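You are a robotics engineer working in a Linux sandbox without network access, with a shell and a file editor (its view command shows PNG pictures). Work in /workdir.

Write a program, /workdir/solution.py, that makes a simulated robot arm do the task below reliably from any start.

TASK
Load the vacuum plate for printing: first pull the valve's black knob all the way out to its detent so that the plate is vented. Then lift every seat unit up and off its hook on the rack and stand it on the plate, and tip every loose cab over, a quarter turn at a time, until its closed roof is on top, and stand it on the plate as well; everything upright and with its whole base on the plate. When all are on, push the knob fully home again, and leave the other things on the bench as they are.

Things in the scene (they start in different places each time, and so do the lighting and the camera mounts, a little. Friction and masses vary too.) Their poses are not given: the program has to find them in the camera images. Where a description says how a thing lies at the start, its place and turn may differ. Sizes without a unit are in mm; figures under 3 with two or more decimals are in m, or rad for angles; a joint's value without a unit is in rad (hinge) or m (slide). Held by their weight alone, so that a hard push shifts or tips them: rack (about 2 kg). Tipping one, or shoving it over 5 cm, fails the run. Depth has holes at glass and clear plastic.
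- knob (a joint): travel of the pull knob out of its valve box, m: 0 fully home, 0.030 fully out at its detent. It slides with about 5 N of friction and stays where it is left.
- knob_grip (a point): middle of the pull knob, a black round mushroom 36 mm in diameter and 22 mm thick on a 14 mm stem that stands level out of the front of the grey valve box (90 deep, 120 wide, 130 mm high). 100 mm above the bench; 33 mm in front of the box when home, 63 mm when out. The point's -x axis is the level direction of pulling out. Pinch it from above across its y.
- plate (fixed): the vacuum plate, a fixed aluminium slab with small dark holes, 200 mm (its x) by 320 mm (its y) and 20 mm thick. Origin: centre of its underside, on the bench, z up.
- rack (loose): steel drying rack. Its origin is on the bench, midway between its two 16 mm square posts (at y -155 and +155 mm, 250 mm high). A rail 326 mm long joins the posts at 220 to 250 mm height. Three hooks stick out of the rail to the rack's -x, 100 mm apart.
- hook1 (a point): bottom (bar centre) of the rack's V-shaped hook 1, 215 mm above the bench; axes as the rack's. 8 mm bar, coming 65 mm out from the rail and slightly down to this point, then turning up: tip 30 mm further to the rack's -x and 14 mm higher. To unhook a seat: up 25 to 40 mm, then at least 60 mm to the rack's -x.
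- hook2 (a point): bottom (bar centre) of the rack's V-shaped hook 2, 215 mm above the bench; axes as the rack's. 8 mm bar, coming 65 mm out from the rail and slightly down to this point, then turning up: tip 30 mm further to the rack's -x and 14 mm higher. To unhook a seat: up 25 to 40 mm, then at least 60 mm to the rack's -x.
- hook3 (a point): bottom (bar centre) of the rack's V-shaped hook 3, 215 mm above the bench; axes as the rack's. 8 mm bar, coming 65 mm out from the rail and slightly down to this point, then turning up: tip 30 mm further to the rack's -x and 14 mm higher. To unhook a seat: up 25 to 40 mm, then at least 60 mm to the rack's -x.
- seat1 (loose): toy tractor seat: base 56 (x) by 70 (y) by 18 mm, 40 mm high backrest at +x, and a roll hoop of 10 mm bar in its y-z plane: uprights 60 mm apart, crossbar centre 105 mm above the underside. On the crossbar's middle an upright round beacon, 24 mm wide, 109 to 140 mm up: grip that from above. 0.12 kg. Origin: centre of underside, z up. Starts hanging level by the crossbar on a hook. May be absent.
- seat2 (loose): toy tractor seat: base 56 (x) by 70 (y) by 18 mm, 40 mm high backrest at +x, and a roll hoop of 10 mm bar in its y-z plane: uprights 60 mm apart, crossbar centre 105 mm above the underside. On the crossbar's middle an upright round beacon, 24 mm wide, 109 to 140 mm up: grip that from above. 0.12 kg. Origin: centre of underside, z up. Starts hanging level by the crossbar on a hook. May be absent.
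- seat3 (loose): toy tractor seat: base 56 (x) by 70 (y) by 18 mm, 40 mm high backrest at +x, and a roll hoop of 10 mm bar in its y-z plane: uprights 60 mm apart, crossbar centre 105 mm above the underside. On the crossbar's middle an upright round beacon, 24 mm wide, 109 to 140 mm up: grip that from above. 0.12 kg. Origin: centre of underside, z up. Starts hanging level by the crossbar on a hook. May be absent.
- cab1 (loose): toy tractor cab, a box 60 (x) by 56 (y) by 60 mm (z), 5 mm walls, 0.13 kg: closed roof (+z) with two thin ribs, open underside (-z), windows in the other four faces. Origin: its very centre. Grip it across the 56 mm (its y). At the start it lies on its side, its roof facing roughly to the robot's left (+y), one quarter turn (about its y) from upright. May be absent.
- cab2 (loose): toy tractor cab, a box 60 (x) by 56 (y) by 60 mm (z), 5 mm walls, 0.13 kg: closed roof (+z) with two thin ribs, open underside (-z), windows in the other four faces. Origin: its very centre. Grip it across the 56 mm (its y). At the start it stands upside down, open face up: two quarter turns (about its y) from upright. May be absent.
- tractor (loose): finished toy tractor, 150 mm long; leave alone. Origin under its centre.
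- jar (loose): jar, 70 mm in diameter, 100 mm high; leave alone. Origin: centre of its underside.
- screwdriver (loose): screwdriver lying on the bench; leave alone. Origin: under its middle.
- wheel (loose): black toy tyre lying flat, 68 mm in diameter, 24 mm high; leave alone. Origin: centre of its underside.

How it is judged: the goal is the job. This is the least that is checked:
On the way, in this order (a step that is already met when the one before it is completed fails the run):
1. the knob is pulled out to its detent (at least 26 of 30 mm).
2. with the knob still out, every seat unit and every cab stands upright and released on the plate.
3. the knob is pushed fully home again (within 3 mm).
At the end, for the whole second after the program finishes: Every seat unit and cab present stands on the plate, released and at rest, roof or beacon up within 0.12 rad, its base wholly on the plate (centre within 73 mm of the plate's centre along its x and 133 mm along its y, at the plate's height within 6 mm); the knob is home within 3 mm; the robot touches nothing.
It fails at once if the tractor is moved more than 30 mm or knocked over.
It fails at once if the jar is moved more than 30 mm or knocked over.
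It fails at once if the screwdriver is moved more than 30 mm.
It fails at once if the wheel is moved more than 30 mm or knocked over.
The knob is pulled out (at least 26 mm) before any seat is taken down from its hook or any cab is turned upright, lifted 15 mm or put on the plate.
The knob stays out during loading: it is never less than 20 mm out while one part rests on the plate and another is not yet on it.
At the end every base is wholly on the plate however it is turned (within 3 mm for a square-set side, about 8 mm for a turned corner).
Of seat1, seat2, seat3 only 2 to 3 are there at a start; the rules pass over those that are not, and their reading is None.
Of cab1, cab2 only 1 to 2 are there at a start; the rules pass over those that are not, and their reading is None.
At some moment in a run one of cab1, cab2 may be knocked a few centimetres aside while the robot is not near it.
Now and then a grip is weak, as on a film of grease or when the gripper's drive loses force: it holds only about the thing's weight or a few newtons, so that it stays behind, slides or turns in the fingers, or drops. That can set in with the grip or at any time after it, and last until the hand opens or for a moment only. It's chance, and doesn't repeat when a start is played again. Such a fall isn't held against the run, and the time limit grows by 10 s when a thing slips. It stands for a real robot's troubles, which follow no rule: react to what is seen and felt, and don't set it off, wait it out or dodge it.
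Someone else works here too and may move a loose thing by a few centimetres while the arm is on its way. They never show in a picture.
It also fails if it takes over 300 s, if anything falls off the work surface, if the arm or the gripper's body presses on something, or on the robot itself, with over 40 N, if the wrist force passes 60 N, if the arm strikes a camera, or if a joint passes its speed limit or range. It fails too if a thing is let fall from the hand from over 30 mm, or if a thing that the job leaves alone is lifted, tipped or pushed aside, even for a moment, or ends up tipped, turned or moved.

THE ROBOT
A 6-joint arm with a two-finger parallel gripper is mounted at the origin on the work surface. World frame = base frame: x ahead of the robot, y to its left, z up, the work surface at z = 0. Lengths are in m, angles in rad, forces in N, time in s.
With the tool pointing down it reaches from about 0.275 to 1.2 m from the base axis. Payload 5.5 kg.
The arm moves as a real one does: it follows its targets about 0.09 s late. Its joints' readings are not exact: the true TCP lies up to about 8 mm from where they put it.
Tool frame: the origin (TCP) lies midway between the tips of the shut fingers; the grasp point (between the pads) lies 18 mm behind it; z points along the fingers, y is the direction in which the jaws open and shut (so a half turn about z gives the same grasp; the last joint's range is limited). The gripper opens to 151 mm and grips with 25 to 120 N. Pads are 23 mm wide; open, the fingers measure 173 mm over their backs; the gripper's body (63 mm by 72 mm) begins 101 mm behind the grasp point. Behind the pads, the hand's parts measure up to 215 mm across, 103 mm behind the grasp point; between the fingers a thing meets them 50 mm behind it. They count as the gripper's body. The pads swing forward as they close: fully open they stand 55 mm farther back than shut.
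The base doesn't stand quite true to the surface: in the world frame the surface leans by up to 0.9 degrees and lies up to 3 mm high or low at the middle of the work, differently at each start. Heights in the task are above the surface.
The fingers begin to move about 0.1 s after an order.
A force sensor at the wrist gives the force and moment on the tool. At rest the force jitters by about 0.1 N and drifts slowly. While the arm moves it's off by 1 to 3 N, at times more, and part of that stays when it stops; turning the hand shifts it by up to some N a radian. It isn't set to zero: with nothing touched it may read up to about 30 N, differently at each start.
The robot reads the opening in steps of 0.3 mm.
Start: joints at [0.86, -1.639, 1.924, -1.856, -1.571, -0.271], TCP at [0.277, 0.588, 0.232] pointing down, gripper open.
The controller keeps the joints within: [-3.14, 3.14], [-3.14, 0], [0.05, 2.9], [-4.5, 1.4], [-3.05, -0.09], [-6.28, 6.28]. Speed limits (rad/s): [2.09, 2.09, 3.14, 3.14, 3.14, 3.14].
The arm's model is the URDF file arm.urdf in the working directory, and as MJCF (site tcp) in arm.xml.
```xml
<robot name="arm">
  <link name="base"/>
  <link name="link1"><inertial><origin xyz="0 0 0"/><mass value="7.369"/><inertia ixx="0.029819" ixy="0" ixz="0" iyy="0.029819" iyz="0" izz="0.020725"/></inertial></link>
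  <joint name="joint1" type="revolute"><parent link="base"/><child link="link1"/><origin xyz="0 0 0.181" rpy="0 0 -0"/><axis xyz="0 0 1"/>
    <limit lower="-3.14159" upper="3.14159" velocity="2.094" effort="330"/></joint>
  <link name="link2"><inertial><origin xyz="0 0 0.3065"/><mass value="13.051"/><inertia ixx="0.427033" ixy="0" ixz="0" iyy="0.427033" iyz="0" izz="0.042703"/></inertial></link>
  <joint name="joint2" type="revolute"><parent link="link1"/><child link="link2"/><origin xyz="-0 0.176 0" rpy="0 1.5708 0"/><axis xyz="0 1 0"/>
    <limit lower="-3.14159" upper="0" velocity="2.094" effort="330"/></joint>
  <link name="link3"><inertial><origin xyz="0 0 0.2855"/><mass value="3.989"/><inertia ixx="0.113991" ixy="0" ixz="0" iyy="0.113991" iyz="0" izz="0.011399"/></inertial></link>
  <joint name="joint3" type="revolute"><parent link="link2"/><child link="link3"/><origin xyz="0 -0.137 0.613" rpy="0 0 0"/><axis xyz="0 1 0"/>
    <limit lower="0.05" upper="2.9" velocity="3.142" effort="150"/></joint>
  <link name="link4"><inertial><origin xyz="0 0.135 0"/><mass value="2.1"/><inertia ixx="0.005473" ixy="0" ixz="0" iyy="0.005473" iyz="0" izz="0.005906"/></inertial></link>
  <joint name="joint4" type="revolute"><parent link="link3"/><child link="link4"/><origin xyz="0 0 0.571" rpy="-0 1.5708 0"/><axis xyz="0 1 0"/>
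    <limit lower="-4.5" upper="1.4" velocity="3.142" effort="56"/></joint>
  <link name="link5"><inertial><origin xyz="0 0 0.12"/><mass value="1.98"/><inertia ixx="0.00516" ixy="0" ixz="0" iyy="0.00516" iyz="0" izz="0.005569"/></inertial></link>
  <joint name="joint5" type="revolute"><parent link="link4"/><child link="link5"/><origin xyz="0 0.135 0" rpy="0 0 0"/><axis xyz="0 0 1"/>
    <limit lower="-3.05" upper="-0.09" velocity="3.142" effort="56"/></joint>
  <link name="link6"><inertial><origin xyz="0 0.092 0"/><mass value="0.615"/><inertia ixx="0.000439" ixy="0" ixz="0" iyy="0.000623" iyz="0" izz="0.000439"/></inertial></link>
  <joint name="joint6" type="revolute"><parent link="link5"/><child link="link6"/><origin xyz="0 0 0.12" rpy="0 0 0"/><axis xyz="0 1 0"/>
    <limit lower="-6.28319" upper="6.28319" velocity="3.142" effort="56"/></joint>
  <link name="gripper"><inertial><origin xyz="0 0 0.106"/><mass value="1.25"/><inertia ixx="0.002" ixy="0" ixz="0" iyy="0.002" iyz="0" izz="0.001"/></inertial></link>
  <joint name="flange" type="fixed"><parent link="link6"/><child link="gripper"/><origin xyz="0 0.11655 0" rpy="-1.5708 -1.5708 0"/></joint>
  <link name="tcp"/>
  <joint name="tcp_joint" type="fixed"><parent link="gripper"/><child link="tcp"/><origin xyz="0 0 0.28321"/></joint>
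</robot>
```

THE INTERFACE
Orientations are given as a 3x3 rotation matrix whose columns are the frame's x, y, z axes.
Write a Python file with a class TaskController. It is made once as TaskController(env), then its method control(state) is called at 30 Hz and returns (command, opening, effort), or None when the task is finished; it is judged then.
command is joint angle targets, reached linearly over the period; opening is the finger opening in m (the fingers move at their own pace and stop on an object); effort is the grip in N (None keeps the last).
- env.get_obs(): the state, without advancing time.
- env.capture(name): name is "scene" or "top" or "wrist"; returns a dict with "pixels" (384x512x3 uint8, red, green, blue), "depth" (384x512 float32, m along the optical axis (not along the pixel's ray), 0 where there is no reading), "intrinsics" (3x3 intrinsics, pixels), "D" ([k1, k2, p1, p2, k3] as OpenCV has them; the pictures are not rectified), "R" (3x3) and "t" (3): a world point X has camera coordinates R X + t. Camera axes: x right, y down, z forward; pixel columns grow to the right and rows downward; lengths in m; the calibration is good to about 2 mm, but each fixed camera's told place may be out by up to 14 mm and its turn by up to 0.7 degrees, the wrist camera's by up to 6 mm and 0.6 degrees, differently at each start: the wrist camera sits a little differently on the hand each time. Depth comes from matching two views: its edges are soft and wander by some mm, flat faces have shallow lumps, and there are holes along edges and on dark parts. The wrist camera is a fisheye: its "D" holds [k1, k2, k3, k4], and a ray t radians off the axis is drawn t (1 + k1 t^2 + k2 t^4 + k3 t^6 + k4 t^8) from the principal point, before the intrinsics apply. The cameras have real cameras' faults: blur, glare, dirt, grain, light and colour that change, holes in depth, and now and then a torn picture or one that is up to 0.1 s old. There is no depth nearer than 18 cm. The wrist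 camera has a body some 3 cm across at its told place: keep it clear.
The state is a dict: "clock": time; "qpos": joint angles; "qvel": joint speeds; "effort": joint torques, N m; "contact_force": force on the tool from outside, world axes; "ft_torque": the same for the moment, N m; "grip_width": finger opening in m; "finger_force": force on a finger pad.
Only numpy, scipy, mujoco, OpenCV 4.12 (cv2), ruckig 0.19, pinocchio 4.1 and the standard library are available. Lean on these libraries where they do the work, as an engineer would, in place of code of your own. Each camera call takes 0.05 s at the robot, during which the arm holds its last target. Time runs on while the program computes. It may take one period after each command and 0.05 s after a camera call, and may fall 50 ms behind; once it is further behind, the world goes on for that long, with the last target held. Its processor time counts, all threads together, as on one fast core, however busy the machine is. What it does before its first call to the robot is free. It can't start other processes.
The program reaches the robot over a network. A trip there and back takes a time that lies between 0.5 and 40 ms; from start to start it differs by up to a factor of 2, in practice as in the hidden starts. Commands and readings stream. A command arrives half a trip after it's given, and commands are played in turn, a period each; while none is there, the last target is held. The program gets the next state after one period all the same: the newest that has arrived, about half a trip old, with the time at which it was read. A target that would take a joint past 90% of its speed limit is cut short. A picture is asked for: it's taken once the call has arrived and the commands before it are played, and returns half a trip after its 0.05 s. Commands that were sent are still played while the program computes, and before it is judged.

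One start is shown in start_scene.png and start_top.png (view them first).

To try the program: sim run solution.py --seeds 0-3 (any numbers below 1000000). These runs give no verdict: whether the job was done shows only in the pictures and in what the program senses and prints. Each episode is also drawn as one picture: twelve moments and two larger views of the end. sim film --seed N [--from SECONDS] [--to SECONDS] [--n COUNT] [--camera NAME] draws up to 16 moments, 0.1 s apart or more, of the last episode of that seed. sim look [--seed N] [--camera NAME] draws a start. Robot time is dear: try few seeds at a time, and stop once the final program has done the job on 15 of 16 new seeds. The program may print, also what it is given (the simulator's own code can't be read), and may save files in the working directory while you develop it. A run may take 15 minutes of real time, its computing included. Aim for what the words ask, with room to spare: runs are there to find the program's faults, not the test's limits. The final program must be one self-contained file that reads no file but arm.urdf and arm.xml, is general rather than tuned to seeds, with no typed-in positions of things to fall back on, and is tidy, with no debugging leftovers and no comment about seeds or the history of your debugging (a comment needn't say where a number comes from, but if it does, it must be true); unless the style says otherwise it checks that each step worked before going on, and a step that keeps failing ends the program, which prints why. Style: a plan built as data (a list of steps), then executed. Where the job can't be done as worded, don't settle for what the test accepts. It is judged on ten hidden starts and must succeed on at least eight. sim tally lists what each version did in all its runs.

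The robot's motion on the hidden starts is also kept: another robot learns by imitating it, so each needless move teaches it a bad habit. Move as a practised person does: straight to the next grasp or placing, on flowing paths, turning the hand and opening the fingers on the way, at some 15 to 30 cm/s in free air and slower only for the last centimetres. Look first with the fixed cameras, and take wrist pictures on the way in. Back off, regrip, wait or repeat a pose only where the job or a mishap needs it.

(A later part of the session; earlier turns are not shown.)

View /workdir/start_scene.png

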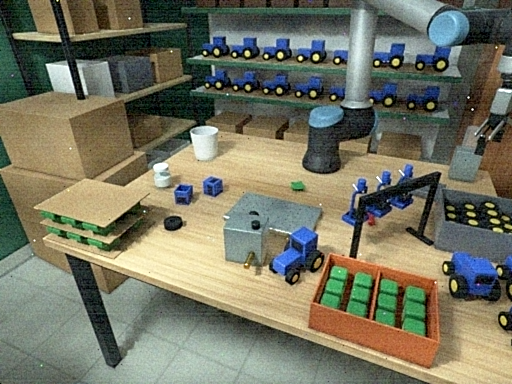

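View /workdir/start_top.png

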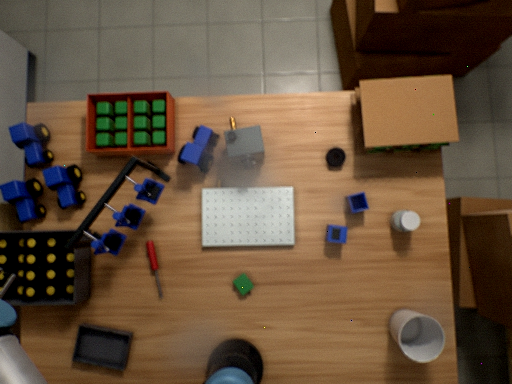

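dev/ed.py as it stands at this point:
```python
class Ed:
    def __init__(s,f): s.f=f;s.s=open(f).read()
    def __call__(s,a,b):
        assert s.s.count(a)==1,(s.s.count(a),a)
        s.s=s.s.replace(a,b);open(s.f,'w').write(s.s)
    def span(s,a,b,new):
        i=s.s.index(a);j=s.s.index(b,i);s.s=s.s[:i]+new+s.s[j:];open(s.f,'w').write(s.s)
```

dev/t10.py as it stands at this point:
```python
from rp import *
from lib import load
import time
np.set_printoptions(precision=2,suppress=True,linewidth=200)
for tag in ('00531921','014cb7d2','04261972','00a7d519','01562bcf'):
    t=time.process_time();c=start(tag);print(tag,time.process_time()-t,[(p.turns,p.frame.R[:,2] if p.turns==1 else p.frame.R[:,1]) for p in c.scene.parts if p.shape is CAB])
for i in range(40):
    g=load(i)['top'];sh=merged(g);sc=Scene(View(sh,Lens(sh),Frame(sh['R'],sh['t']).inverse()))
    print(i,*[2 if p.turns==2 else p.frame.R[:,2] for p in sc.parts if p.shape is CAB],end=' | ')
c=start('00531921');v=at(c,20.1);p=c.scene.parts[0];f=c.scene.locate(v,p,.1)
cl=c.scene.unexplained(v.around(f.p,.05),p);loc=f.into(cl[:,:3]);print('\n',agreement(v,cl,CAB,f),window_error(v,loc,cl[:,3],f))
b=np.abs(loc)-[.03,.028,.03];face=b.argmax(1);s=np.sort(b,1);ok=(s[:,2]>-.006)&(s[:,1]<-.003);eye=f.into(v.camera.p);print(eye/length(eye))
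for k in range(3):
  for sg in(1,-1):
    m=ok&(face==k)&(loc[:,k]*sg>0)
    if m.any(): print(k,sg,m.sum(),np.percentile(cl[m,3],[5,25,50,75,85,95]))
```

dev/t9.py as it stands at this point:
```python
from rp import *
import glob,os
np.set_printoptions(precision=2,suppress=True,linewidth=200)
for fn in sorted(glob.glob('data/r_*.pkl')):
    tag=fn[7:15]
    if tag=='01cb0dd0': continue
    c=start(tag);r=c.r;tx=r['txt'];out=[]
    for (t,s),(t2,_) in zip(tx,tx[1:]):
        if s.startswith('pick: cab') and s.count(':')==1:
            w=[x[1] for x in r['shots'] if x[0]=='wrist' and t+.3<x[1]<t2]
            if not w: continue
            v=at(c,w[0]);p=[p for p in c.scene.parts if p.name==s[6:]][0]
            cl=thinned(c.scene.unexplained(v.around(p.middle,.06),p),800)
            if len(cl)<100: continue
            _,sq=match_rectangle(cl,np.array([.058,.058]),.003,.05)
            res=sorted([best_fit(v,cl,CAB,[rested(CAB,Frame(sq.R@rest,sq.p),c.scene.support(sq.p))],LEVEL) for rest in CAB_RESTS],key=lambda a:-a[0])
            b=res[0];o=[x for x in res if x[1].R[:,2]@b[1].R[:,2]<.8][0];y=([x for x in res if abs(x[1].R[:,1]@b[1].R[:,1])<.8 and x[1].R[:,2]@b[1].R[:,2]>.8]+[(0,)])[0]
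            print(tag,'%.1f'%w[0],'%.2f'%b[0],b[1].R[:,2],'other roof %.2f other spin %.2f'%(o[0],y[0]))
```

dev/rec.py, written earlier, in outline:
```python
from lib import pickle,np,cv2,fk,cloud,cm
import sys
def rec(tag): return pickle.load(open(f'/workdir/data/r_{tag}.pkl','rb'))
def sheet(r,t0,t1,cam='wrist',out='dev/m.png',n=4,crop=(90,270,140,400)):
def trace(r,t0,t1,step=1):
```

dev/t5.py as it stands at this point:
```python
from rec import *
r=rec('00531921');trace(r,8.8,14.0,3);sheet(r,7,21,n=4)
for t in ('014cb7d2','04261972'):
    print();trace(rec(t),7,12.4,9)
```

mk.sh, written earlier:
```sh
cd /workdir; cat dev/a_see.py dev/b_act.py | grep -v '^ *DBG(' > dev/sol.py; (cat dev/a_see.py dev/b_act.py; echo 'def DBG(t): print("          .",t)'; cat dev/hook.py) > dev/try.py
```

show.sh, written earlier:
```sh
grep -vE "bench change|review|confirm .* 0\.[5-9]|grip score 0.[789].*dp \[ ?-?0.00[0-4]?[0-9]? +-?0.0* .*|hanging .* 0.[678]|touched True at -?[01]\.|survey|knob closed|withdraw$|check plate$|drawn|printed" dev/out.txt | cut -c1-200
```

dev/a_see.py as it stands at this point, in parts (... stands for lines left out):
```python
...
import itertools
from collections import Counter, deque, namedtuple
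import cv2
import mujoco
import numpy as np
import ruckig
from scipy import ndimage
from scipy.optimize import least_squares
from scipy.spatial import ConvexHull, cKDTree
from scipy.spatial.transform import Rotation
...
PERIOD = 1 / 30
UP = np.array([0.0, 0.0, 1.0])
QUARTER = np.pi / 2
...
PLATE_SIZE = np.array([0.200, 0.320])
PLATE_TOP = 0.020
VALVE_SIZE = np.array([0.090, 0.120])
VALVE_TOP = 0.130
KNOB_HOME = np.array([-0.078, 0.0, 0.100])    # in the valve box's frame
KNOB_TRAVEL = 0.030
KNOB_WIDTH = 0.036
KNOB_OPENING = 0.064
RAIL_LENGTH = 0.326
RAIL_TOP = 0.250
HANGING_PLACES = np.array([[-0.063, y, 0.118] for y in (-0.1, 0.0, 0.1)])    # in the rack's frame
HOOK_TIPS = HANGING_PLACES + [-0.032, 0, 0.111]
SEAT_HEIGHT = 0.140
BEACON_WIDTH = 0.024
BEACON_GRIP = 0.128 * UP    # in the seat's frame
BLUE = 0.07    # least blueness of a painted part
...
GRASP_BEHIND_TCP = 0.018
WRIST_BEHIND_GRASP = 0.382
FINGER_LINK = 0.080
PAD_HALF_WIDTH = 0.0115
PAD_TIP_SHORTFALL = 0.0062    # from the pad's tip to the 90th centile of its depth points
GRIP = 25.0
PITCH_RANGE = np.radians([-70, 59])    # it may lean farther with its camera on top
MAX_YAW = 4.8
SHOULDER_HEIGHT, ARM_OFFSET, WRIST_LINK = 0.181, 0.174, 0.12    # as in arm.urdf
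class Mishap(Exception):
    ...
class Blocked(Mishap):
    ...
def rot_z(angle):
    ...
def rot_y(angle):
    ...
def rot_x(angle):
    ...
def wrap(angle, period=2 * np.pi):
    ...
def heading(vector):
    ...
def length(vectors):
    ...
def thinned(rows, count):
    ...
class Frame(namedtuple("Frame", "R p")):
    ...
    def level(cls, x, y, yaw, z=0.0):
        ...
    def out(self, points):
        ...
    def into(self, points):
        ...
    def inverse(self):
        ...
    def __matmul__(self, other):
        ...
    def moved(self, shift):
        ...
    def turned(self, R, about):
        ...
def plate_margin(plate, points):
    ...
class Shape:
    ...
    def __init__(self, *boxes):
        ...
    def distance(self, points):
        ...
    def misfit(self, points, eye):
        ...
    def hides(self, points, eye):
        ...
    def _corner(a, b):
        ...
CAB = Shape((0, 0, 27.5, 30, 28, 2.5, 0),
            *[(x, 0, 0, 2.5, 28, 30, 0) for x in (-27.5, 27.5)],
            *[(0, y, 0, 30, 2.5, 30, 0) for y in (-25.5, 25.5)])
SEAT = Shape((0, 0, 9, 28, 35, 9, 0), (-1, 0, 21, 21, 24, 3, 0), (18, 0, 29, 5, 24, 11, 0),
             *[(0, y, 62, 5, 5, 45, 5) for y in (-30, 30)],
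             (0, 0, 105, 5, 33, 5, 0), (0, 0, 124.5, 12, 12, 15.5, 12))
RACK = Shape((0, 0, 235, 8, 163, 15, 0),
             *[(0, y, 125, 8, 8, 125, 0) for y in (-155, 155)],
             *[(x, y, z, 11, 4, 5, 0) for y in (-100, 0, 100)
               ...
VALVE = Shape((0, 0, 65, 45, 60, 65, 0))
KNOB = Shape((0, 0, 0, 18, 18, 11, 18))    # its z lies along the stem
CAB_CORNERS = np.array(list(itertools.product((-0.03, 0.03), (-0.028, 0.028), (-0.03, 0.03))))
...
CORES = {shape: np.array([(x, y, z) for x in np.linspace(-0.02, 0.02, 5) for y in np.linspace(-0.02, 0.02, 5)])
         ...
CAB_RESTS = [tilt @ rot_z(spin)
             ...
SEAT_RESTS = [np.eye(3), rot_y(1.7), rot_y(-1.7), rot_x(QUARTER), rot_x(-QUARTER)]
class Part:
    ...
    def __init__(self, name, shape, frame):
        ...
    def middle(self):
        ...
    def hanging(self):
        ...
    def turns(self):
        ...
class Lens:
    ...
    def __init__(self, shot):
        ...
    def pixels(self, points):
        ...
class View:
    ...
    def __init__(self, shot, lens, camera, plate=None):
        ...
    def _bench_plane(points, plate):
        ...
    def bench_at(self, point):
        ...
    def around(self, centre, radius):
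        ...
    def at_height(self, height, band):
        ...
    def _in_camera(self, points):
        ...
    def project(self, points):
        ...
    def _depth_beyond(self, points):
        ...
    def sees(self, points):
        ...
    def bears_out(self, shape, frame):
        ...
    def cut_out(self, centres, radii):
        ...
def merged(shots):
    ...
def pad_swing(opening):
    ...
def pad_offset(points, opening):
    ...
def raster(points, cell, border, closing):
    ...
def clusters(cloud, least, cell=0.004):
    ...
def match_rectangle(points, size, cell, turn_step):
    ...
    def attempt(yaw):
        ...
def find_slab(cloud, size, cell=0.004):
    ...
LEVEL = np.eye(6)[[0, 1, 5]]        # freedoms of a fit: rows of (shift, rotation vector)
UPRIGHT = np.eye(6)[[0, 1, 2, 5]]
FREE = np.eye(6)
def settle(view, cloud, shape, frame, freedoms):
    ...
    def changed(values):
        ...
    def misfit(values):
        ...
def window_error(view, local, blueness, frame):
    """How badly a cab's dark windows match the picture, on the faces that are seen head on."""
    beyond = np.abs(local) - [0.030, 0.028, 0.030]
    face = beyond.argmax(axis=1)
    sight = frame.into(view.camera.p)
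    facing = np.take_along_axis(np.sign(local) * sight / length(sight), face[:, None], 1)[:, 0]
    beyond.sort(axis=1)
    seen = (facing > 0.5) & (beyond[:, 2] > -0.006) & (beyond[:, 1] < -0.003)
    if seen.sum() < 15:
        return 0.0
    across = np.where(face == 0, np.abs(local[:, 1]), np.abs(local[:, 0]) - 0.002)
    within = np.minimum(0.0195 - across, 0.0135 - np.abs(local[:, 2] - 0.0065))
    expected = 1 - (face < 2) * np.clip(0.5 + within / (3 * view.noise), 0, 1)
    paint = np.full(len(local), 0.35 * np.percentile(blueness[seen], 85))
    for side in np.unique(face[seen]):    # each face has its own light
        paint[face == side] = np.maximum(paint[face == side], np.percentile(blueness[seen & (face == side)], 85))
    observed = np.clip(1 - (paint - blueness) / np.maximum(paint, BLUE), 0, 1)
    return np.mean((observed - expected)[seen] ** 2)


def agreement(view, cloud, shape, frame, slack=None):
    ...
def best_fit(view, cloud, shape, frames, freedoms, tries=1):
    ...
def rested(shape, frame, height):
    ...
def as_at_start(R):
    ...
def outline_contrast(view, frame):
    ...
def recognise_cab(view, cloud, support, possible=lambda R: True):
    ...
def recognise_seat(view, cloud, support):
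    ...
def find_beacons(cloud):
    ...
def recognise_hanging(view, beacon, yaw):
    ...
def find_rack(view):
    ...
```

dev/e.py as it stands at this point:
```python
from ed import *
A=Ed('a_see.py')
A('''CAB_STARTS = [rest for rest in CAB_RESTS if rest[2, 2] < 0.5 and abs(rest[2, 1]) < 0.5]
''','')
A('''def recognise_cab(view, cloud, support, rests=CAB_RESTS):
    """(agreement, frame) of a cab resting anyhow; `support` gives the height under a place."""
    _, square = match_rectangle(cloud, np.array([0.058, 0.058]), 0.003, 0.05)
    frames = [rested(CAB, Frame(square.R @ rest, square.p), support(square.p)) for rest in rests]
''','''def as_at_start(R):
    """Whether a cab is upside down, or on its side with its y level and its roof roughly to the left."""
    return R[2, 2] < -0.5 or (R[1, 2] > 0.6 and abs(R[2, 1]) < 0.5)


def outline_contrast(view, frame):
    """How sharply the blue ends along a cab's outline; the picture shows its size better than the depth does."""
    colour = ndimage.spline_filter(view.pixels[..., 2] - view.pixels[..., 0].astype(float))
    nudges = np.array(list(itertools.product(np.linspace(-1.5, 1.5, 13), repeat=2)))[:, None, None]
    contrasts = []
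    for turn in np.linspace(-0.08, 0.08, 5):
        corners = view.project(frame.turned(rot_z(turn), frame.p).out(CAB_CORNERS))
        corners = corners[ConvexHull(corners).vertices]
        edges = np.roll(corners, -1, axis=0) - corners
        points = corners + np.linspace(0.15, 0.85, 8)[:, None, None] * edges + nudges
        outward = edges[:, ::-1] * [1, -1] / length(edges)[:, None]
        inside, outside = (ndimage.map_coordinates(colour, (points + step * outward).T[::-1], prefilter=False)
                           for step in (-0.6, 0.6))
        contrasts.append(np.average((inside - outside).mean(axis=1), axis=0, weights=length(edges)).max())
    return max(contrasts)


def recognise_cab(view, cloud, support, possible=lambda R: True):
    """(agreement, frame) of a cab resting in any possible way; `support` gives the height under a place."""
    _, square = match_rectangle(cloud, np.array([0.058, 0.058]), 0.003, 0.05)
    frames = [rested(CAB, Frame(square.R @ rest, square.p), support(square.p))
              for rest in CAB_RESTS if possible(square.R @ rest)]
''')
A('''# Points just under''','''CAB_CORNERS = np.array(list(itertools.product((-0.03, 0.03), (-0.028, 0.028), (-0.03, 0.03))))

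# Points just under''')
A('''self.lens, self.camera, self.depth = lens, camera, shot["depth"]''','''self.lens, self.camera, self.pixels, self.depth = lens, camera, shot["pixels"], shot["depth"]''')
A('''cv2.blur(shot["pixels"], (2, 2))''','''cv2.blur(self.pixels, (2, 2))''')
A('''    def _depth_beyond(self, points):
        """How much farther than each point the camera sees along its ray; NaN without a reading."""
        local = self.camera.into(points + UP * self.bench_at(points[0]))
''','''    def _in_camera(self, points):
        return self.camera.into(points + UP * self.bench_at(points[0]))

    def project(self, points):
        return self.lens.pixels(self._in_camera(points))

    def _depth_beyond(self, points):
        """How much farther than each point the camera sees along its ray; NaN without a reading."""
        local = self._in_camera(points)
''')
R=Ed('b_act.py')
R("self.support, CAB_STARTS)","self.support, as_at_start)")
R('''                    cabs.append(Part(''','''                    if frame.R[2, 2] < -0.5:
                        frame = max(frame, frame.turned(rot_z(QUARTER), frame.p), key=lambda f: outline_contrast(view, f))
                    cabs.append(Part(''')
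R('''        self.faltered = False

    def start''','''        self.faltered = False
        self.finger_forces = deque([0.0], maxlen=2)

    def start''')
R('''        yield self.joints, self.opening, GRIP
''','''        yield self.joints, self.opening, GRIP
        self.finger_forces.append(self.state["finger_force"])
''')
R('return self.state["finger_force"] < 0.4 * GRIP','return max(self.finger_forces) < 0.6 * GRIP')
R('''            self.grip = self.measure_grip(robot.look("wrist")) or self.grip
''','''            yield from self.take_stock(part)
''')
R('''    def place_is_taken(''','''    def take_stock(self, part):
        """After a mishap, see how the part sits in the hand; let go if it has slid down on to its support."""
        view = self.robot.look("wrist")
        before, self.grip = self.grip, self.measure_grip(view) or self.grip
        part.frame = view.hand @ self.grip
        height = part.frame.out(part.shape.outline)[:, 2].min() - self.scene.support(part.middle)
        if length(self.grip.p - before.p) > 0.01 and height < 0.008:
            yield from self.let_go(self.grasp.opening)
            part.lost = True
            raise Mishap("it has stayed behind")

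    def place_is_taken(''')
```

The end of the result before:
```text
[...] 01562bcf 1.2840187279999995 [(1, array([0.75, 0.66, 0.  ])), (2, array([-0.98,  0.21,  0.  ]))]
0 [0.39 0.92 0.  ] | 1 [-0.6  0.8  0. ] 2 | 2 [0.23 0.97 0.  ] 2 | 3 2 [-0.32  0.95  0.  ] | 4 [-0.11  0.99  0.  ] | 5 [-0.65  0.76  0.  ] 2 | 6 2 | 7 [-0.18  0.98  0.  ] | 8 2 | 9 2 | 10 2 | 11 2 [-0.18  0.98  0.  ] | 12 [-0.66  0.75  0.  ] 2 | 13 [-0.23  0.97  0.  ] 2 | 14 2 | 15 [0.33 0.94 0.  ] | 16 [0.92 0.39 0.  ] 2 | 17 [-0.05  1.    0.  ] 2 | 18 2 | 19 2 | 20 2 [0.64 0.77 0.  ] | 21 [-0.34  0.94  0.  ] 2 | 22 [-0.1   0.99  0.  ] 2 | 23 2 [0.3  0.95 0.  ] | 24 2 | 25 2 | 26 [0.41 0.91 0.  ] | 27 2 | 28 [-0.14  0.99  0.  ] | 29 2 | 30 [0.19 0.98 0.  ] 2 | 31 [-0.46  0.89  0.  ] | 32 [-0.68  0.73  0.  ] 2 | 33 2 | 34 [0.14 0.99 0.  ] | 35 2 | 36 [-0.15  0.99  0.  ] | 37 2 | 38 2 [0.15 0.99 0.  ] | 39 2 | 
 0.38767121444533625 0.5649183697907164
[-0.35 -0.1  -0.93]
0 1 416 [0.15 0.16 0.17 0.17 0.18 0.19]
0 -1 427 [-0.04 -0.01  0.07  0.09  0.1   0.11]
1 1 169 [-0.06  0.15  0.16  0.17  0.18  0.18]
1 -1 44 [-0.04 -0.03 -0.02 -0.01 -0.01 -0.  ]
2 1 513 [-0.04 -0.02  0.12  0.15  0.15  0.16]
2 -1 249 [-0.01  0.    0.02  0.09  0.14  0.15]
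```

```bash
cd /workdir/dev; cat > e.py <<'E'
from ed import *
A=Ed('a_see.py')
A("(beyond[:, 1] < -0.003)\n","(beyond[:, 1] < -0.003) & (local[:, 2] > -0.024)\n")
A("R[1, 2] > 0.6 and","R[1, 2] > 0.68 and")
E
python3 e.py; cd ..; sh dev/mk.sh; python3 dev/t10.py | head -7; python3 dev/t9.py; sed -n '/^seed 23/,/^seed 24/p' dev/out.txt | sed -n '/38.6 s  pick/,/52.2 s/p' | grep -vE "bench|bears|review"; cat > dev/t5.py <<'E'
from rec import *
r=rec('04261972');sheet(r,41,53,n=4);trace(r,46,50,6)
E
python3 dev/t5.py
```

View /workdir/dev/m.png

```text
00531921 0.868927593 [(2, array([-0.7 , -0.72,  0.  ])), (1, array([0.55, 0.84, 0.  ]))]
014cb7d2 1.1101048159999998 [(1, array([0.05, 1.  , 0.  ])), (2, array([ 0.38, -0.92,  0.  ]))]
04261972 0.8389486920000002 [(2, array([-0.12,  0.99,  0.  ])), (1, array([0.48, 0.88, 0.  ]))]
00a7d519 0.9246836620000001 [(1, array([0.31, 0.95, 0.  ]))]
01562bcf 0.9736455570000002 [(1, array([0.75, 0.66, 0.  ])), (2, array([-0.98,  0.21,  0.  ]))]
0 [0.39 0.92 0.  ] | 1 [-0.6  0.8  0. ] 2 | 2 [0.23 0.97 0.  ] 2 | 3 2 [-0.32  0.95  0.  ] | 4 [-0.11  0.99  0.  ] | 5 [-0.65  0.76  0.  ] 2 | 6 2 | 7 [-0.18  0.98  0.  ] | 8 2 | 9 2 | 10 2 | 11 2 [-0.18  0.98  0.  ] | 12 [-0.66  0.75  0.  ] 2 | 13 [-0.23  0.97  0.  ] 2 | 14 2 | 15 [0.33 0.94 0.  ] | 16 [0.92 0.39 0.  ] 2 | 17 [-0.05  1.    0.  ] 2 | 18 2 | 19 2 | 20 2 [0.64 0.77 0.  ] | 21 [-0.34  0.94  0.  ] 2 | 22 [-0.1   0.99  0.  ] 2 | 23 2 [0.3  0.95 0.  ] | 24 2 | 25 2 | 26 [0.41 0.91 0.  ] | 27 2 | 28 [-0.14  0.99  0.  ] | 29 2 | 30 [0.19 0.98 0.  ] 2 | 31 [-0.46  0.89  0.  ] | 32 [-0.68  0.73  0.  ] 2 | 33 2 | 34 [0.14 0.99 0.  ] | 35 2 | 36 [-0.15  0.99  0.  ] | 37 2 | 38 2 [0.15 0.99 0.  ] | 39 2 | 
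 0.8910309871250094 0.0
00531921 9.0 0.83 [-0.  0. -1.] other roof 0.54 other spin 0.64
00531921 15.4 0.82 [ 0.  0. -1.] other roof 0.50 other spin 0.62
00531921 29.5 0.84 [0.51 0.86 0.  ] other roof 0.68 other spin 0.29
00872bf5 9.1 0.85 [ 0.  0. -1.] other roof 0.41 other spin 0.70
00a7d519 9.3 0.87 [0.27 0.96 0.  ] other roof 0.69 other spin 0.64
00a7d519 16.2 0.28 [ 0.  0. -1.] other roof 0.17 other spin 0.25
00a7d519 24.4 0.30 [ 0. -0. -1.] other roof 0.20 other spin 0.26
00a7d519 41.0 0.85 [0. 0. 1.] other roof 0.57 other spin 0.85
014cb7d2 9.1 0.83 [ 0.  0. -1.] other roof 0.50 other spin 0.67
014cb7d2 22.6 0.87 [0.11 0.99 0.  ] other roof 0.64 other spin 0.61
01562bcf 8.9 0.86 [-0.  0. -1.] other roof 0.51 other spin 0.00
01562bcf 22.0 0.87 [-0.67  0.74  0.  ] other roof 0.70 other spin 0.51
01562bcf 35.6 0.82 [-0.01  1.    0.  ] other roof 0.64 other spin 0.37
01b65dbb 9.3 0.84 [ 0.  0. -1.] other roof 0.55 other spin 0.58
01b65dbb 21.3 0.87 [0.39 0.92 0.  ] other roof 0.71 other spin 0.41
01fe1d58 8.6 0.87 [ 0.  0. -1.] other roof 0.34 other spin 0.62
020a1884 8.9 0.87 [0.24 0.97 0.  ] other roof 0.68 other spin 0.40
020a1884 45.9 0.86 [0. 0. 1.] other roof 0.56 other spin 0.85
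036c68e4 9.0 0.83 [ 0.  0. -1.] other roof 0.35 other spin 0.75
03fddaed 8.9 0.85 [ 0.  0. -1.] other roof 0.52 other spin 0.63
03fddaed 25.4 0.88 [0.66 0.75 0.  ] other roof 0.68 other spin 0.40
04261972 8.8 0.82 [0.49 0.87 0.  ] other roof 0.69 other spin 0.32
04261972 18.2 0.85 [-0.  0. -1.] other roof 0.43 other spin 0.63
04261972 43.3 0.74 [0. 0. 1.] other roof 0.72 other spin 0.67
      38.6 s  pick: seat 2: cab 1 is no longer in its place on the plate
      38.6 s  put down: seat 2
              . grip score 0.85 n 1713 dp [ 0.001  -0.0004  0.0002] ang [-0.7  0.   0.3]
              . place [-0.045 -0.095  0.02 ] [-93.   1.]
              . touched True at -0.9 F [ 0.5 -0.3  6.7]
              . confirm seat 2 0.85 n 1411 d [ 0.0016 -0.0004  0.    ]
      41.8 s  pick: cab 1
              . locate cab 1 0.73 n 1631 d [-0.004 -0.     0.   ] up [-0.1 -1.   0. ]
              . confirm cab 2 0.48 n 367 d [0.0027 0.003  0.    ]
      46.5 s  put down: cab 1
              . grip score 0.89 n 1997 dp [-0.0033  0.     -0.0003] ang [-89.1   4.3   0. ]
      48.5 s  put down: cab 1: it has turned in the fingers
      48.9 s  put down: cab 1
              . grip score 0.90 n 1998 dp [ 0. -0.  0.] ang [-0.  0.  0.]
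              . grip score 0.89 n 1968 dp [ 0.  0. -0.] ang [ 0. -0. -0.]
              . place [0.   0.08 0.02] [-93.  44.]
              . touched True at -0.8 F [-0.9 -0.8  8.8]
              . confirm cab 1 0.90 n 2500 d [-0.0009 -0.0004  0.    ]
      52.2 s  pick: seat 3
46.03 cmd [ 448.  -259.5   48.5] [-94.  45.] meas [ 447.7 -250.5   49.3] F [ 0.3  0.7 -0.9] w 79.9 ff 0.0 cpu 0
46.30 cmd [ 448.  -259.5   48.5] [-94.  45.] meas [ 447.8 -249.    47.6] F [-0.1  0.2  0.2] w 68.3 ff 0.0 cpu 0
46.50 cmd [ 448.  -259.5   48.8] [-94.  45.] meas [ 447.9 -249.    47.8] F [-0.3  0.   3.4] w 55.7 ff 25.9 cpu 0
46.70 cmd [ 448.  -259.5   60. ] [-94.  45.] meas [ 447.7 -248.9   49.9] F [-0.   0.1 -2.2] w 55.7 ff 26.3 cpu 0
46.90 cmd [ 447.5 -256.6   84.5] [-94.  43.] meas [ 447.6 -248.6   67.8] F [-1.3 -1.6 -1.2] w 55.7 ff 26.3 cpu 0
47.10 cmd [ 446.7 -251.6   96.6] [-94.  31.] meas [ 447.  -244.9   87.4] F [-1.1 -1.3 -1.5] w 55.4 ff 26.3 cpu 0
47.30 cmd [ 445.9 -246.8  105.7] [-94.  17.] meas [ 446.1 -239.5   98.6] F [-0.1  0.1  1. ] w 55.4 ff 26.4 cpu 0
47.50 cmd [ 445.1 -242.1  113.5] [-94.   3.] meas [ 445.4 -234.7  107.1] F [-0.5  0.1 -0. ] w 55.4 ff 26.4 cpu 0
47.70 cmd [ 444.3 -237.1  121.1] [-93. -11.] meas [ 444.5 -230.   114.7] F [ 0.5 -0.6  0.9] w 55.4 ff 26.4 cpu 0
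47.90 cmd [ 443.4 -231.3  129.2] [-93. -26.] meas [ 443.7 -224.8  122.3] F [-0.3 -0.5  0.5] w 55.4 ff 26.4 cpu 0
48.10 cmd [ 442.  -223.   138.4] [-93. -39.] meas [ 442.6 -218.4  130.7] F [-0.2 -0.4  0.2] w 55.4 ff 26.4 cpu 0
48.30 cmd [ 440.4 -213.   134.1] [-93. -45.] meas [ 440.9 -208.5  138.4] F [0.2 0.5 0.6] w 55.4 ff 26.4 cpu 0
48.57 cmd [ 440.3 -212.7  109.6] [-93. -45.] meas [ 440.1 -202.   122. ] F [0.3 0.2 1.8] w 55.4 ff 26.4 cpu 0
48.77 cmd [ 440.3 -212.7   96.8] [-93. -45.] meas [ 440.  -202.1  102.1] F [-0.7  0.4 -0.5] w 55.4 ff 26.5 cpu 0
49.03 cmd [ 440.3 -212.7   97.1] [-93. -45.] meas [ 440.  -202.2   95. ] F [ 0.2 -0.1  0.4] w 55.4 ff 26.5 cpu 0
49.23 cmd [ 440.3 -212.7  111.4] [-93. -45.] meas [ 439.9 -202.1   98.8] F [ 0.3  0.1 -0.3] w 55.4 ff 26.5 cpu 0
49.43 cmd [ 440.7 -212.7  139. ] [-93. -45.] meas [ 440.  -202.1  118.1] F [-0.1  0.3 -0.6] w 55.4 ff 26.5 cpu 1
49.63 cmd [ 446.7 -211.9  156.1] [-93. -38.] meas [ 442.4 -201.7  145.8] F [-0.3  0.6 -0.5] w 55.4 ff 26.5 cpu 0
49.83 cmd [ 455.8 -210.8  160.9] [-93. -24.] meas [ 449.4 -200.8  156.3] F [-0.6 -1.4 -0.5] w 55.4 ff 26.4 cpu 0
```

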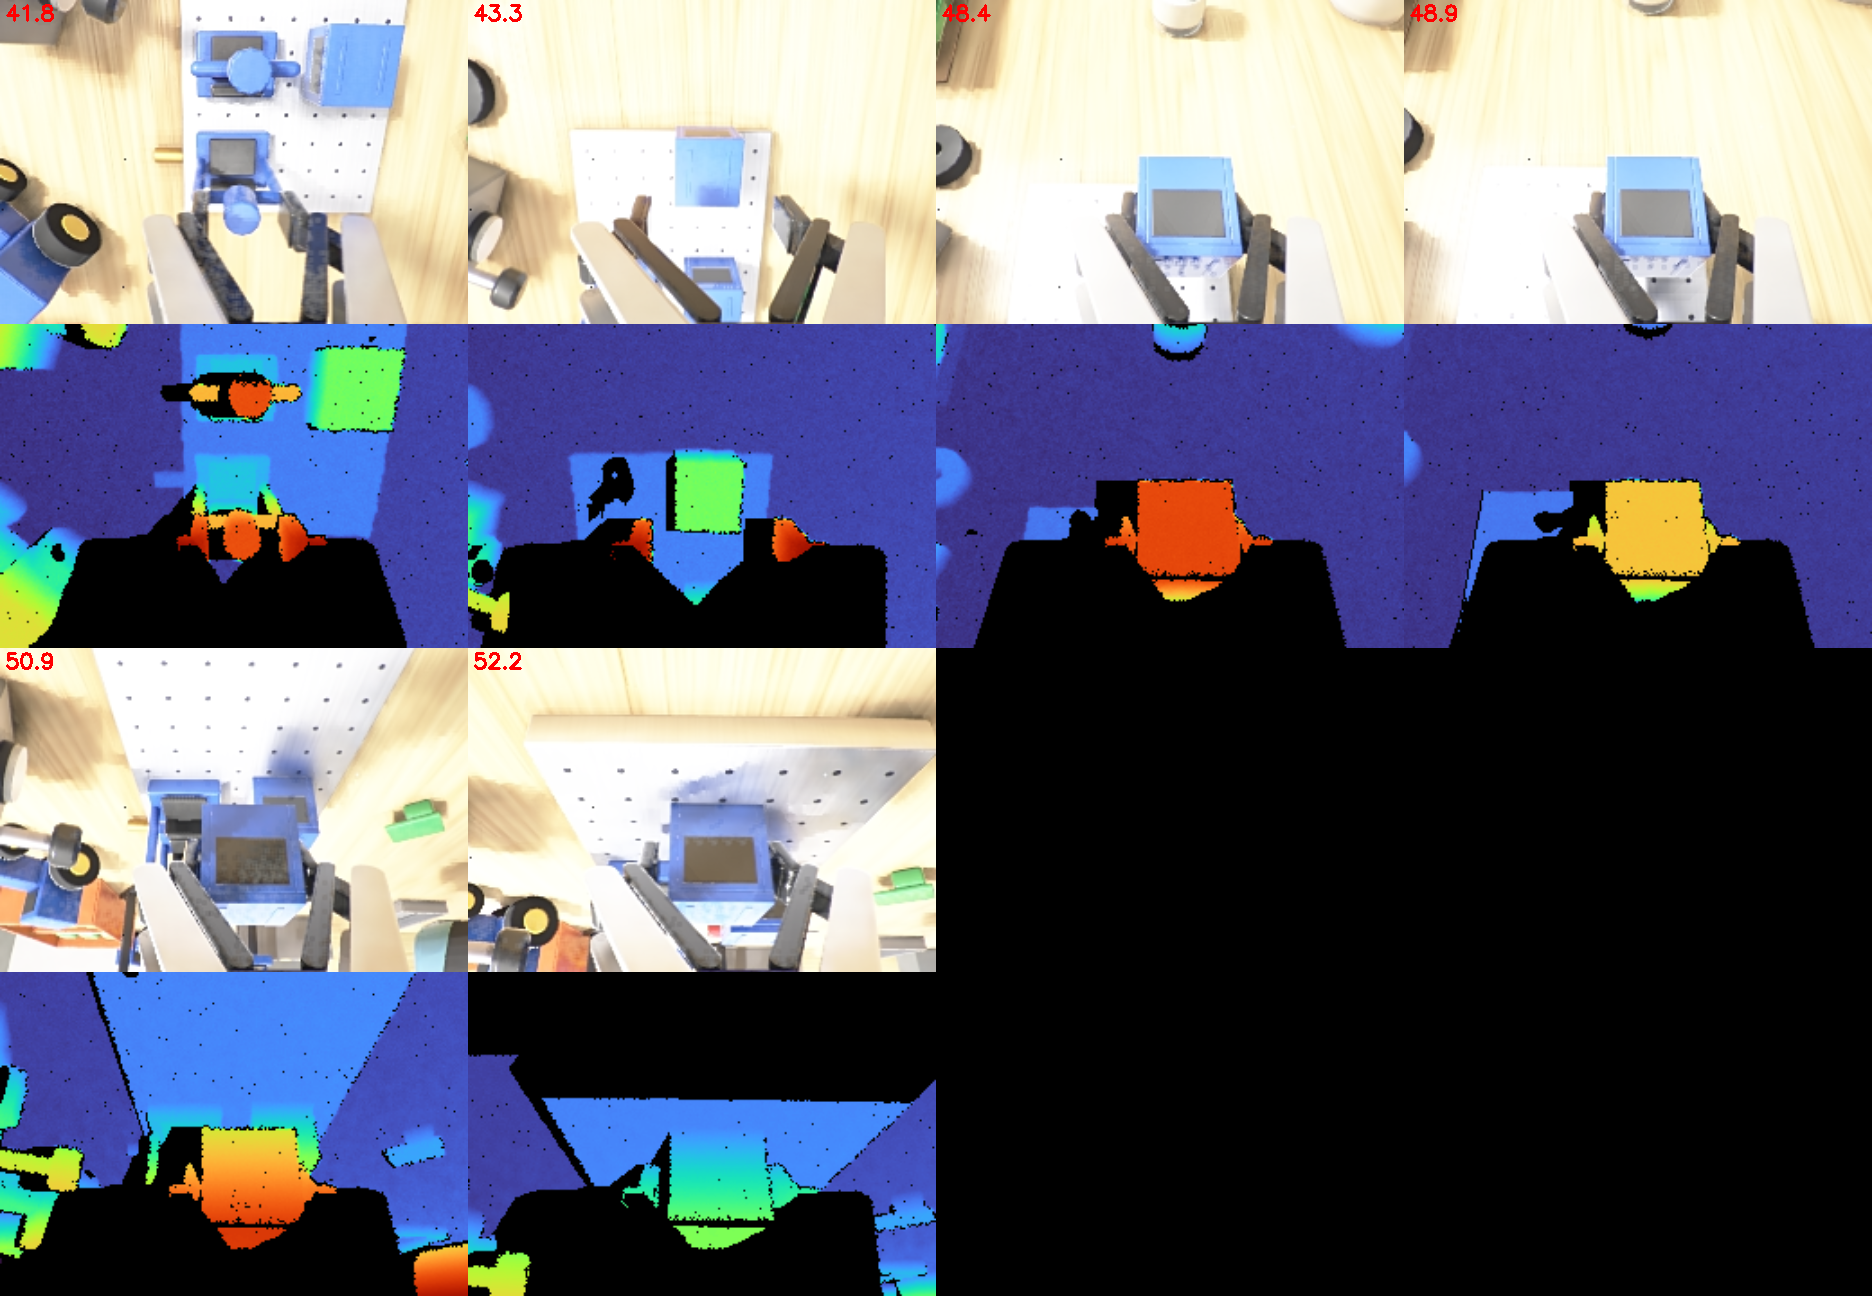

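```bash
cd /workdir/dev; cat > e.py <<'E'
from ed import *
R=Ed('b_act.py')
R("return self.scene.locate(view, part, 0.13)","return self.scene.locate(view, part, 0.13, trust=0.0 if part.doubtful else 0.05)")
E
python3 e.py; cd ..; sh dev/mk.sh; (cat dev/try.py; echo "VICTIMS=('seat 2','cab 1');WHEN=(0.5,1.8);SALT=1"; cat dev/drop.py) > dev/try_drop.py; sim run dev/try_drop.py --seeds 14,16,17 > dev/out.txt || sim run dev/try_drop.py --seeds 14-17 > dev/out.txt; sh dev/show.sh | grep -v bears
```

```text
seed 14: stopped at 62.43 s: the program stopped with an error, or used up its computing time (62.43 s, 0.9 s of it while the program computed)
  peaks (forces smoothed over 0.04 s; joint_speed as a share of its limit): {'wrist_N': 18.68, 'joint_speed': 0.84}; upsets: ['cab2 knocked at 23.0 s']
    Traceback (most recent call last):
      File "/workdir/dev/try_drop.py", line 1972, in control
        r=super().control(st)
      File "/workdir/dev/try_drop.py", line 1960, in control
        _pk.dump(dict(shots=s.shots,log=s.log,txt=s.txt,snaps=s.snaps),open(f'/workdir/data/r_{tag}.pkl','wb'));print('REC',tag,np.round(np.median(s.robot.pad_offsets,axis=0),4) if s.robot.pad_offsets
        ~~~~~~~~^^^^^^^^^^^^^^^^^^^^^^^^^^^^^^^^^^^^^^^^^^^^^^^^^^^^^^^^^^^^^^^^^^^^^^^^^^^^^^^^^^^^^^^^^^^^^^^
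    OSError: [Errno 27] File too large
       0.0 s  found cab 1 (2 turns), seat 1 (0 turns), seat 2 (0 turns)
       0.0 s  pull knob
       6.8 s  knob moved 29.5 mm, end stop felt, seen 29.4 mm out
       6.8 s  pick: cab 1
              . locate cab 1 0.83 n 1465 d [-0.003  0.008  0.   ] up [ 0.  0. -1.]
      10.0 s  put down: cab 1
    DROP cab 1 11.8 [ 0.578 -0.307  0.05  -0.084  0.785]
      12.0 s  put down: cab 1: the grip faltered
      12.3 s  put down: cab 1
              . grip score 0.90 n 1264 dp [ 0.0107  0.     -0.0076] ang [ 0.   0.2 -0. ]
      12.7 s  put down: cab 1: it has stayed behind
      12.7 s  find: cab 1
              . locate cab 1 0.92 n 1839 d [ 0. -0. -0.] up [-1.   0.1  0. ]
      13.1 s  cab 1 is at [ 0.593 -0.308  0.03 ], 1 turns from upright
      13.1 s  pick: cab 1
      15.1 s  put down: cab 1
      18.6 s  pick: seat 1
      22.4 s  put down: seat 1
      25.1 s  pick: seat 2
              . locate cab 1 0.50 n 456 d [ 0.014 -0.043  0.   ] up [-0. -0.  1.]
      28.1 s  put down: seat 2
    DROP seat 2 29.3 [0.484 0.218 0.325 1.299 0.   ]
      29.4 s  put down: seat 2: the grip faltered
      29.8 s  find: seat 2
              . locate seat 2 0.20 n 1364 d [ 0.025  0.084 -0.151] up [-0.9  0.2 -0.3]
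              . locate seat 2 0.35 n 180 d [-0.262  0.02  -0.072] up [-0.9  0.1  0.3]
              . locate seat 2 0.04 n 652 d [ 0.113  0.093 -0.155] up [ 0.3  0.9 -0.1]
              . locate seat 2 0.52 n 152 d [-0.006  0.14  -0.193] up [0.9 0.2 0.4]
              . locate seat 2 0.37 n 846 d [-0.057  0.064 -0.158] up [ 0.9 -0.3 -0.2]
              . locate seat 2 0.32 n 677 d [ 0.033  0.143 -0.182] up [-0.5 -0.8  0.2]
              . locate seat 2 0.51 n 280 d [-0.008  0.016 -0.16 ] up [-0.1  1.  -0.2]
      32.2 s  seat 2 is at [0.481 0.194 0.036], 1 turns from upright
      32.2 s  pick: seat 2
              . confirm seat 2 0.42 n 1614 d [ 0.0026 -0.0008 -0.0011]
              . locate seat 2 0.24 n 3403 d [-0.006  0.018 -0.008] up [-0.3  0.9 -0. ]
              . confirm seat 2 0.41 n 1685 d [-0.0004 -0.0006 -0.001 ]
              . locate seat 2 0.22 n 4131 d [ 0.017  0.067 -0.004] up [-1.   0.1 -0.1]
              . confirm seat 2 0.36 n 1681 d [ 0.0118  0.0038 -0.0027]
              . locate seat 2 0.23 n 4122 d [0.021 0.062 0.005] up [-1.   0.2 -0.2]
      34.8 s  pick: seat 2: it is no longer there
      34.8 s  find: seat 2
              . locate seat 2 0.22 n 4520 d [0.014 0.069 0.004] up [-1.   0.1 -0.2]
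              . locate seat 2 0.25 n 258 d [ 0.03   0.034 -0.024] up [ 0.  -0.1  1. ]
              . locate seat 2 0.23 n 500 d [ 0.004  0.043 -0.024] up [0.1 0.1 1. ]
              . locate seat 2 0.50 n 172 d [ 0.022  0.145 -0.033] up [-1.  -0.1  0.1]
      35.4 s  seat 2 is at [0.503 0.339 0.003], 1 turns from upright
      35.4 s  pick: seat 2
              . confirm seat 2 0.39 n 1101 d [ 0.0056 -0.0025  0.0075]
              . locate seat 2 0.66 n 2614 d [-0.023 -0.128  0.025] up [0.2 1.  0. ]
      40.6 s  put down: seat 2
              . grip score 0.84 n 1926 dp [ 0.0038 -0.0005 -0.0015] ang [-0.  -0.1  0. ]
      43.0 s  put down: seat 2: it now needs 1 more quarter turns, not 0
      43.0 s  pick: seat 2
      47.7 s  put down: seat 2
      48.3 s  put down: seat 2: it slipped out of the fingers
      48.5 s  find: seat 2
              . locate seat 2 0.81 n 1999 d [-0.001  0.001 -0.034] up [-0.2  1.  -0.1]
      48.9 s  seat 2 is at [0.262 0.19  0.03 ], 1 turns from upright
      48.9 s  pick: seat 2
      51.1 s  put down: seat 2
      55.9 s  push knob
      60.7 s  knob moved 30.4 mm, end stop felt, seen 0.1 mm out
      62.2 s  done
    WEAK [11.9, 29.4, 47.8] maxcpu [(319, 30.2), (319, 30.4), (343, 40.6), (724, 0.0)]
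seed 16: stopped at 48.97 s: the force at the wrist passed 60 N (48.97 s, 0.99 s of it while the program computed)
  peaks (forces smoothed over 0.04 s; joint_speed as a share of its limit): {'wrist_N': 69.34, 'joint_speed': 0.73}; upsets: ['cab1 was moved 20 mm at 5.0 s']
       0.0 s  found cab 1 (1 turns), seat 1 (0 turns), seat 2 (0 turns)
       0.0 s  pull knob
       6.9 s  knob moved 28.9 mm, end stop felt, seen 28.5 mm out
       6.9 s  pick: cab 1
              . locate cab 1 0.76 n 1685 d [0.019 0.002 0.   ] up [0.3 0.9 0. ]
      10.5 s  put down: cab 1
    DROP cab 1 12.3 [ 0.442 -0.255  0.147 -0.795  0.141]
      12.5 s  put down: cab 1: the grip faltered
      12.8 s  find: cab 1
              . locate cab 1 0.78 n 1552 d [ 0.03  -0.039 -0.12 ] up [0. 0. 1.]
      13.2 s  cab 1 is at [ 0.482 -0.274  0.03 ], 0 turns from upright
      13.2 s  pick: cab 1
              . locate cab 1 0.74 n 1488 d [ 0. -0.  0.] up [0. 0. 1.]
      16.2 s  put down: cab 1
              . route slack -0.007 True 0
      16.9 s  put down: cab 1: the hand met something
      16.9 s  put down: cab 1
              . route slack -0.009 True 0.3
      17.7 s  put down: cab 1: the hand met something
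      17.7 s  put down: cab 1
              . route slack -0.005 True 0
              . grip score 0.89 n 1996 dp [-0.      0.     -0.0001] ang [-0. -1.  0.]
      21.3 s  pick: seat 1
      25.3 s  put down: seat 1
      28.2 s  pick: seat 2
      31.5 s  put down: seat 2
    DROP seat 2 32.5 [ 0.371  0.223  0.28  -1.551  0.   ]
      32.6 s  put down: seat 2: the grip faltered
      33.0 s  find: seat 2
              . locate seat 2 0.30 n 838 d [-0.002 -0.011 -0.139] up [0.3 0.5 0.8]
              . locate seat 2 0.41 n 453 d [ 0.001 -0.037 -0.107] up [ 0.1  0.9 -0.3]
      33.6 s  seat 2 is at [0.404 0.161 0.037], 1 turns from upright
      33.6 s  pick: seat 2
              . confirm seat 2 0.40 n 1440 d [0.0035 0.0231 0.0207]
              . locate seat 2 0.30 n 1697 d [ 0.015  0.017 -0.032] up [-0.3  0.7  0.7]
              . confirm seat 2 0.39 n 1980 d [0.0035 0.0238 0.021 ]
              . locate seat 2 0.30 n 2028 d [-0.036  0.024 -0.021] up [0.9 0.2 0.3]
              . confirm seat 2 0.38 n 1990 d [0.0044 0.0244 0.0207]
              . locate seat 2 0.33 n 2041 d [ 0.043  0.048 -0.012] up [-1. -0. -0.]
      35.6 s  pick: seat 2: it is no longer there
      35.6 s  find: seat 2
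              . locate seat 2 0.32 n 1805 d [ 0.02  -0.003 -0.021] up [-0.4  0.9  0.3]
              . locate seat 2 0.24 n 314 d [-0.024  0.038 -0.025] up [ 0.6 -0.1  0.8]
              . locate seat 2 0.36 n 496 d [ 0.003  0.027 -0.021] up [-0.1  0.4  0.9]
              . locate seat 2 0.46 n 87 d [-0.389 -0.067  0.002] up [ 0.3 -0.2  0.9]
      36.2 s  seat 2 is at [0.014 0.095 0.039], 0 turns from upright
      36.2 s  pick: seat 2
              . confirm seat 2 0.22 n 90 d [-0.0204  0.0096  0.0197]
              . confirm seat 2 0.18 n 67 d [-0.036   0.0107  0.0215]
              . confirm seat 2 0.44 n 70 d [-0.0531 -0.0012  0.0382]
      39.0 s  pick: seat 2: it is no longer there
      39.0 s  find: seat 2
              . locate seat 2 0.64 n 516 d [0.399 0.061 0.   ] up [-0.   0.9 -0.5]
      39.4 s  seat 2 is at [0.414 0.156 0.04 ], 1 turns from upright
      39.4 s  pick: seat 2
              . confirm seat 2 0.39 n 1374 d [-0.0056  0.0229  0.0162]
              . locate seat 2 0.26 n 1664 d [-0.042  0.025 -0.023] up [0.9 0.4 0.3]
              . confirm seat 2 0.40 n 1724 d [-0.0022  0.0277  0.0174]
              . locate seat 2 0.34 n 1877 d [-0.018  0.019 -0.035] up [0.4 0.7 0.6]
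              . confirm seat 2 0.41 n 1721 d [-0.0043  0.0269  0.0172]
              . locate seat 2 0.31 n 1882 d [-0.042  0.022 -0.024] up [0.8 0.4 0.3]
      42.2 s  pick: seat 2: it is no longer there
      42.2 s  find: seat 2
              . locate seat 2 0.34 n 1630 d [ 0.03   0.059 -0.011] up [-0.9 -0.2 -0.2]
              . locate seat 2 0.24 n 267 d [-0.001  0.039 -0.033] up [ 0.4 -0.1  0.9]
              . locate seat 2 0.38 n 393 d [-0.007  0.042 -0.023] up [-0.   0.1  1. ]
              . locate seat 2 0.55 n 78 d [-0.336 -0.099 -0.008] up [-0.1  0.1  1. ]
              . locate seat 2 0.57 n 64 d [ 0.054  0.03  -0.027] up [-0.9  0.4  0.3]
      44.6 s  seat 2 is at [0.468 0.186 0.012], 1 turns from upright
      44.6 s  pick: seat 2
              . confirm seat 2 0.34 n 1381 d [-0.0298 -0.0243  0.0074]
              . locate seat 2 0.51 n 1602 d [-0.058  0.01   0.   ] up [0.1 0.4 0.9]
seed 17: stopped at 79.70 s: the program stopped with an error, or used up its computing time (79.7 s, 0.39 s of it while the program computed)
  peaks (forces smoothed over 0.04 s; joint_speed as a share of its limit): {'wrist_N': 33.44, 'joint_speed': 0.69}; upsets: ['cab2 knocked at 47.0 s']
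       0.0 s  found cab 1 (1 turns), cab 2 (2 turns), seat 1 (0 turns), seat 2 (0 turns)
       0.0 s  pull knob
       7.1 s  knob moved 29.0 mm, end stop felt, seen 28.8 mm out
       7.1 s  pick: cab 2
              . locate cab 2 0.87 n 1435 d [0.    0.006 0.   ] up [ 0.  0. -1.]
      10.6 s  put down: cab 2
              . grip score 0.91 n 1991 dp [ 0.     -0.     -0.0001] ang [ 0.5 -0.  -0. ]
      13.3 s  pick: cab 2
      15.3 s  put down: cab 2
      18.4 s  put down: cab 2: the grip went weak
      18.4 s  find: cab 2
              . locate cab 2 0.89 n 3428 d [ 0.001  0.002 -0.005] up [-0.1 -1.   0. ]
      18.8 s  cab 2 is at [ 0.529 -0.267  0.03 ], 1 turns from upright
      18.8 s  pick: cab 2
      19.5 s  put down: cab 2
      23.3 s  pick: cab 1
              . locate cab 1 0.80 n 1694 d [-0.003  0.001  0.   ] up [0.7 0.8 0. ]
      27.7 s  put down: cab 1
    DROP cab 1 29.4 [ 0.404 -0.117  0.128 -1.733  0.426]
      29.6 s  put down: cab 1: the grip faltered
      30.0 s  find: cab 1
              . locate cab 1 0.54 n 301 d [ 0.    -0.128 -0.105] up [ 0.1 -1.   0. ]
      30.6 s  cab 1 is at [ 0.417 -0.223  0.03 ], 1 turns from upright
      30.6 s  pick: cab 1
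              . locate cab 1 0.87 n 1559 d [0.002 0.011 0.   ] up [ 0. -1.  0.]
      33.5 s  put down: cab 1
      35.9 s  put down: cab 1: the grip went weak
      35.9 s  find: cab 1
              . locate cab 1 0.37 n 418 d [-0.006 -0.011 -0.   ] up [0. 0. 1.]
              . locate cab 1 0.44 n 264 d [-0.003 -0.013 -0.   ] up [0. 0. 1.]
      36.5 s  cab 1 is at [ 0.416 -0.225  0.03 ], 0 turns from upright
      36.5 s  pick: cab 1
              . locate cab 1 0.85 n 1584 d [0.002 0.009 0.   ] up [ 0. -1.  0.]
      41.9 s  put down: cab 1
      45.5 s  pick: seat 1
              . locate cab 2 0.44 n 262 d [-0.132  0.009 -0.02 ] up [0. 0. 1.]
      49.5 s  pick: seat 1: cab 2 is no longer in its place on the plate
      49.5 s  put down: seat 1
      52.3 s  pick: cab 2
              . locate cab 2 0.83 n 1471 d [ 0.002 -0.001  0.   ] up [-1.  0.  0.]
      55.6 s  put down: cab 2
      57.8 s  put down: cab 2: it now needs 1 more quarter turns, not 0
      57.8 s  pick: cab 2
      59.4 s  put down: cab 2
      62.6 s  pick: seat 2
      65.9 s  put down: seat 2
    DROP seat 2 66.7 [ 0.403  0.281  0.286 -1.976  0.   ]
      66.8 s  put down: seat 2: the grip faltered
      67.2 s  find: seat 2
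              . locate seat 2 0.75 n 741 d [ 0.005 -0.026 -0.13 ] up [-0. -0.  1.]
      67.6 s  seat 2 is at [0.407 0.22  0.02 ], 0 turns from upright
      67.6 s  pick: seat 2
      69.7 s  put down: seat 2
              . locate cab 2 0.65 n 324 d [-0.004 -0.012  0.   ] up [-0. -0.  1.]
      72.7 s  push knob
      File "/workdir/dev/try_drop.py", line 1972, in control
        r=super().control(st)
      File "/workdir/dev/try_drop.py", line 1960, in control
        _pk.dump(dict(shots=s.shots,log=s.log,txt=s.txt,snaps=s.snaps),open(f'/workdir/data/r_{tag}.pkl','wb'));print('REC',tag,np.round(np.median(s.robot.pad_offsets,axis=0),4) if s.robot.pad_offsets
        ~~~~~~~~^^^^^^^^^^^^^^^^^^^^^^^^^^^^^^^^^^^^^^^^^^^^^^^^^^^^^^^^^^^^^^^^^^^^^^^^^^^^^^^^^^^^^^^^^^^^^^^
    OSError: [Errno 27] File too large
    
      78.0 s  knob moved 30.3 mm, end stop felt, seen -0.1 mm out
      79.5 s  done
    WEAK [15.5, 29.6, 33.7, 66.8] maxcpu [(247, 49.1), (252, 72.7), (277, 36.4), (896, 0.0)]
3 run
```

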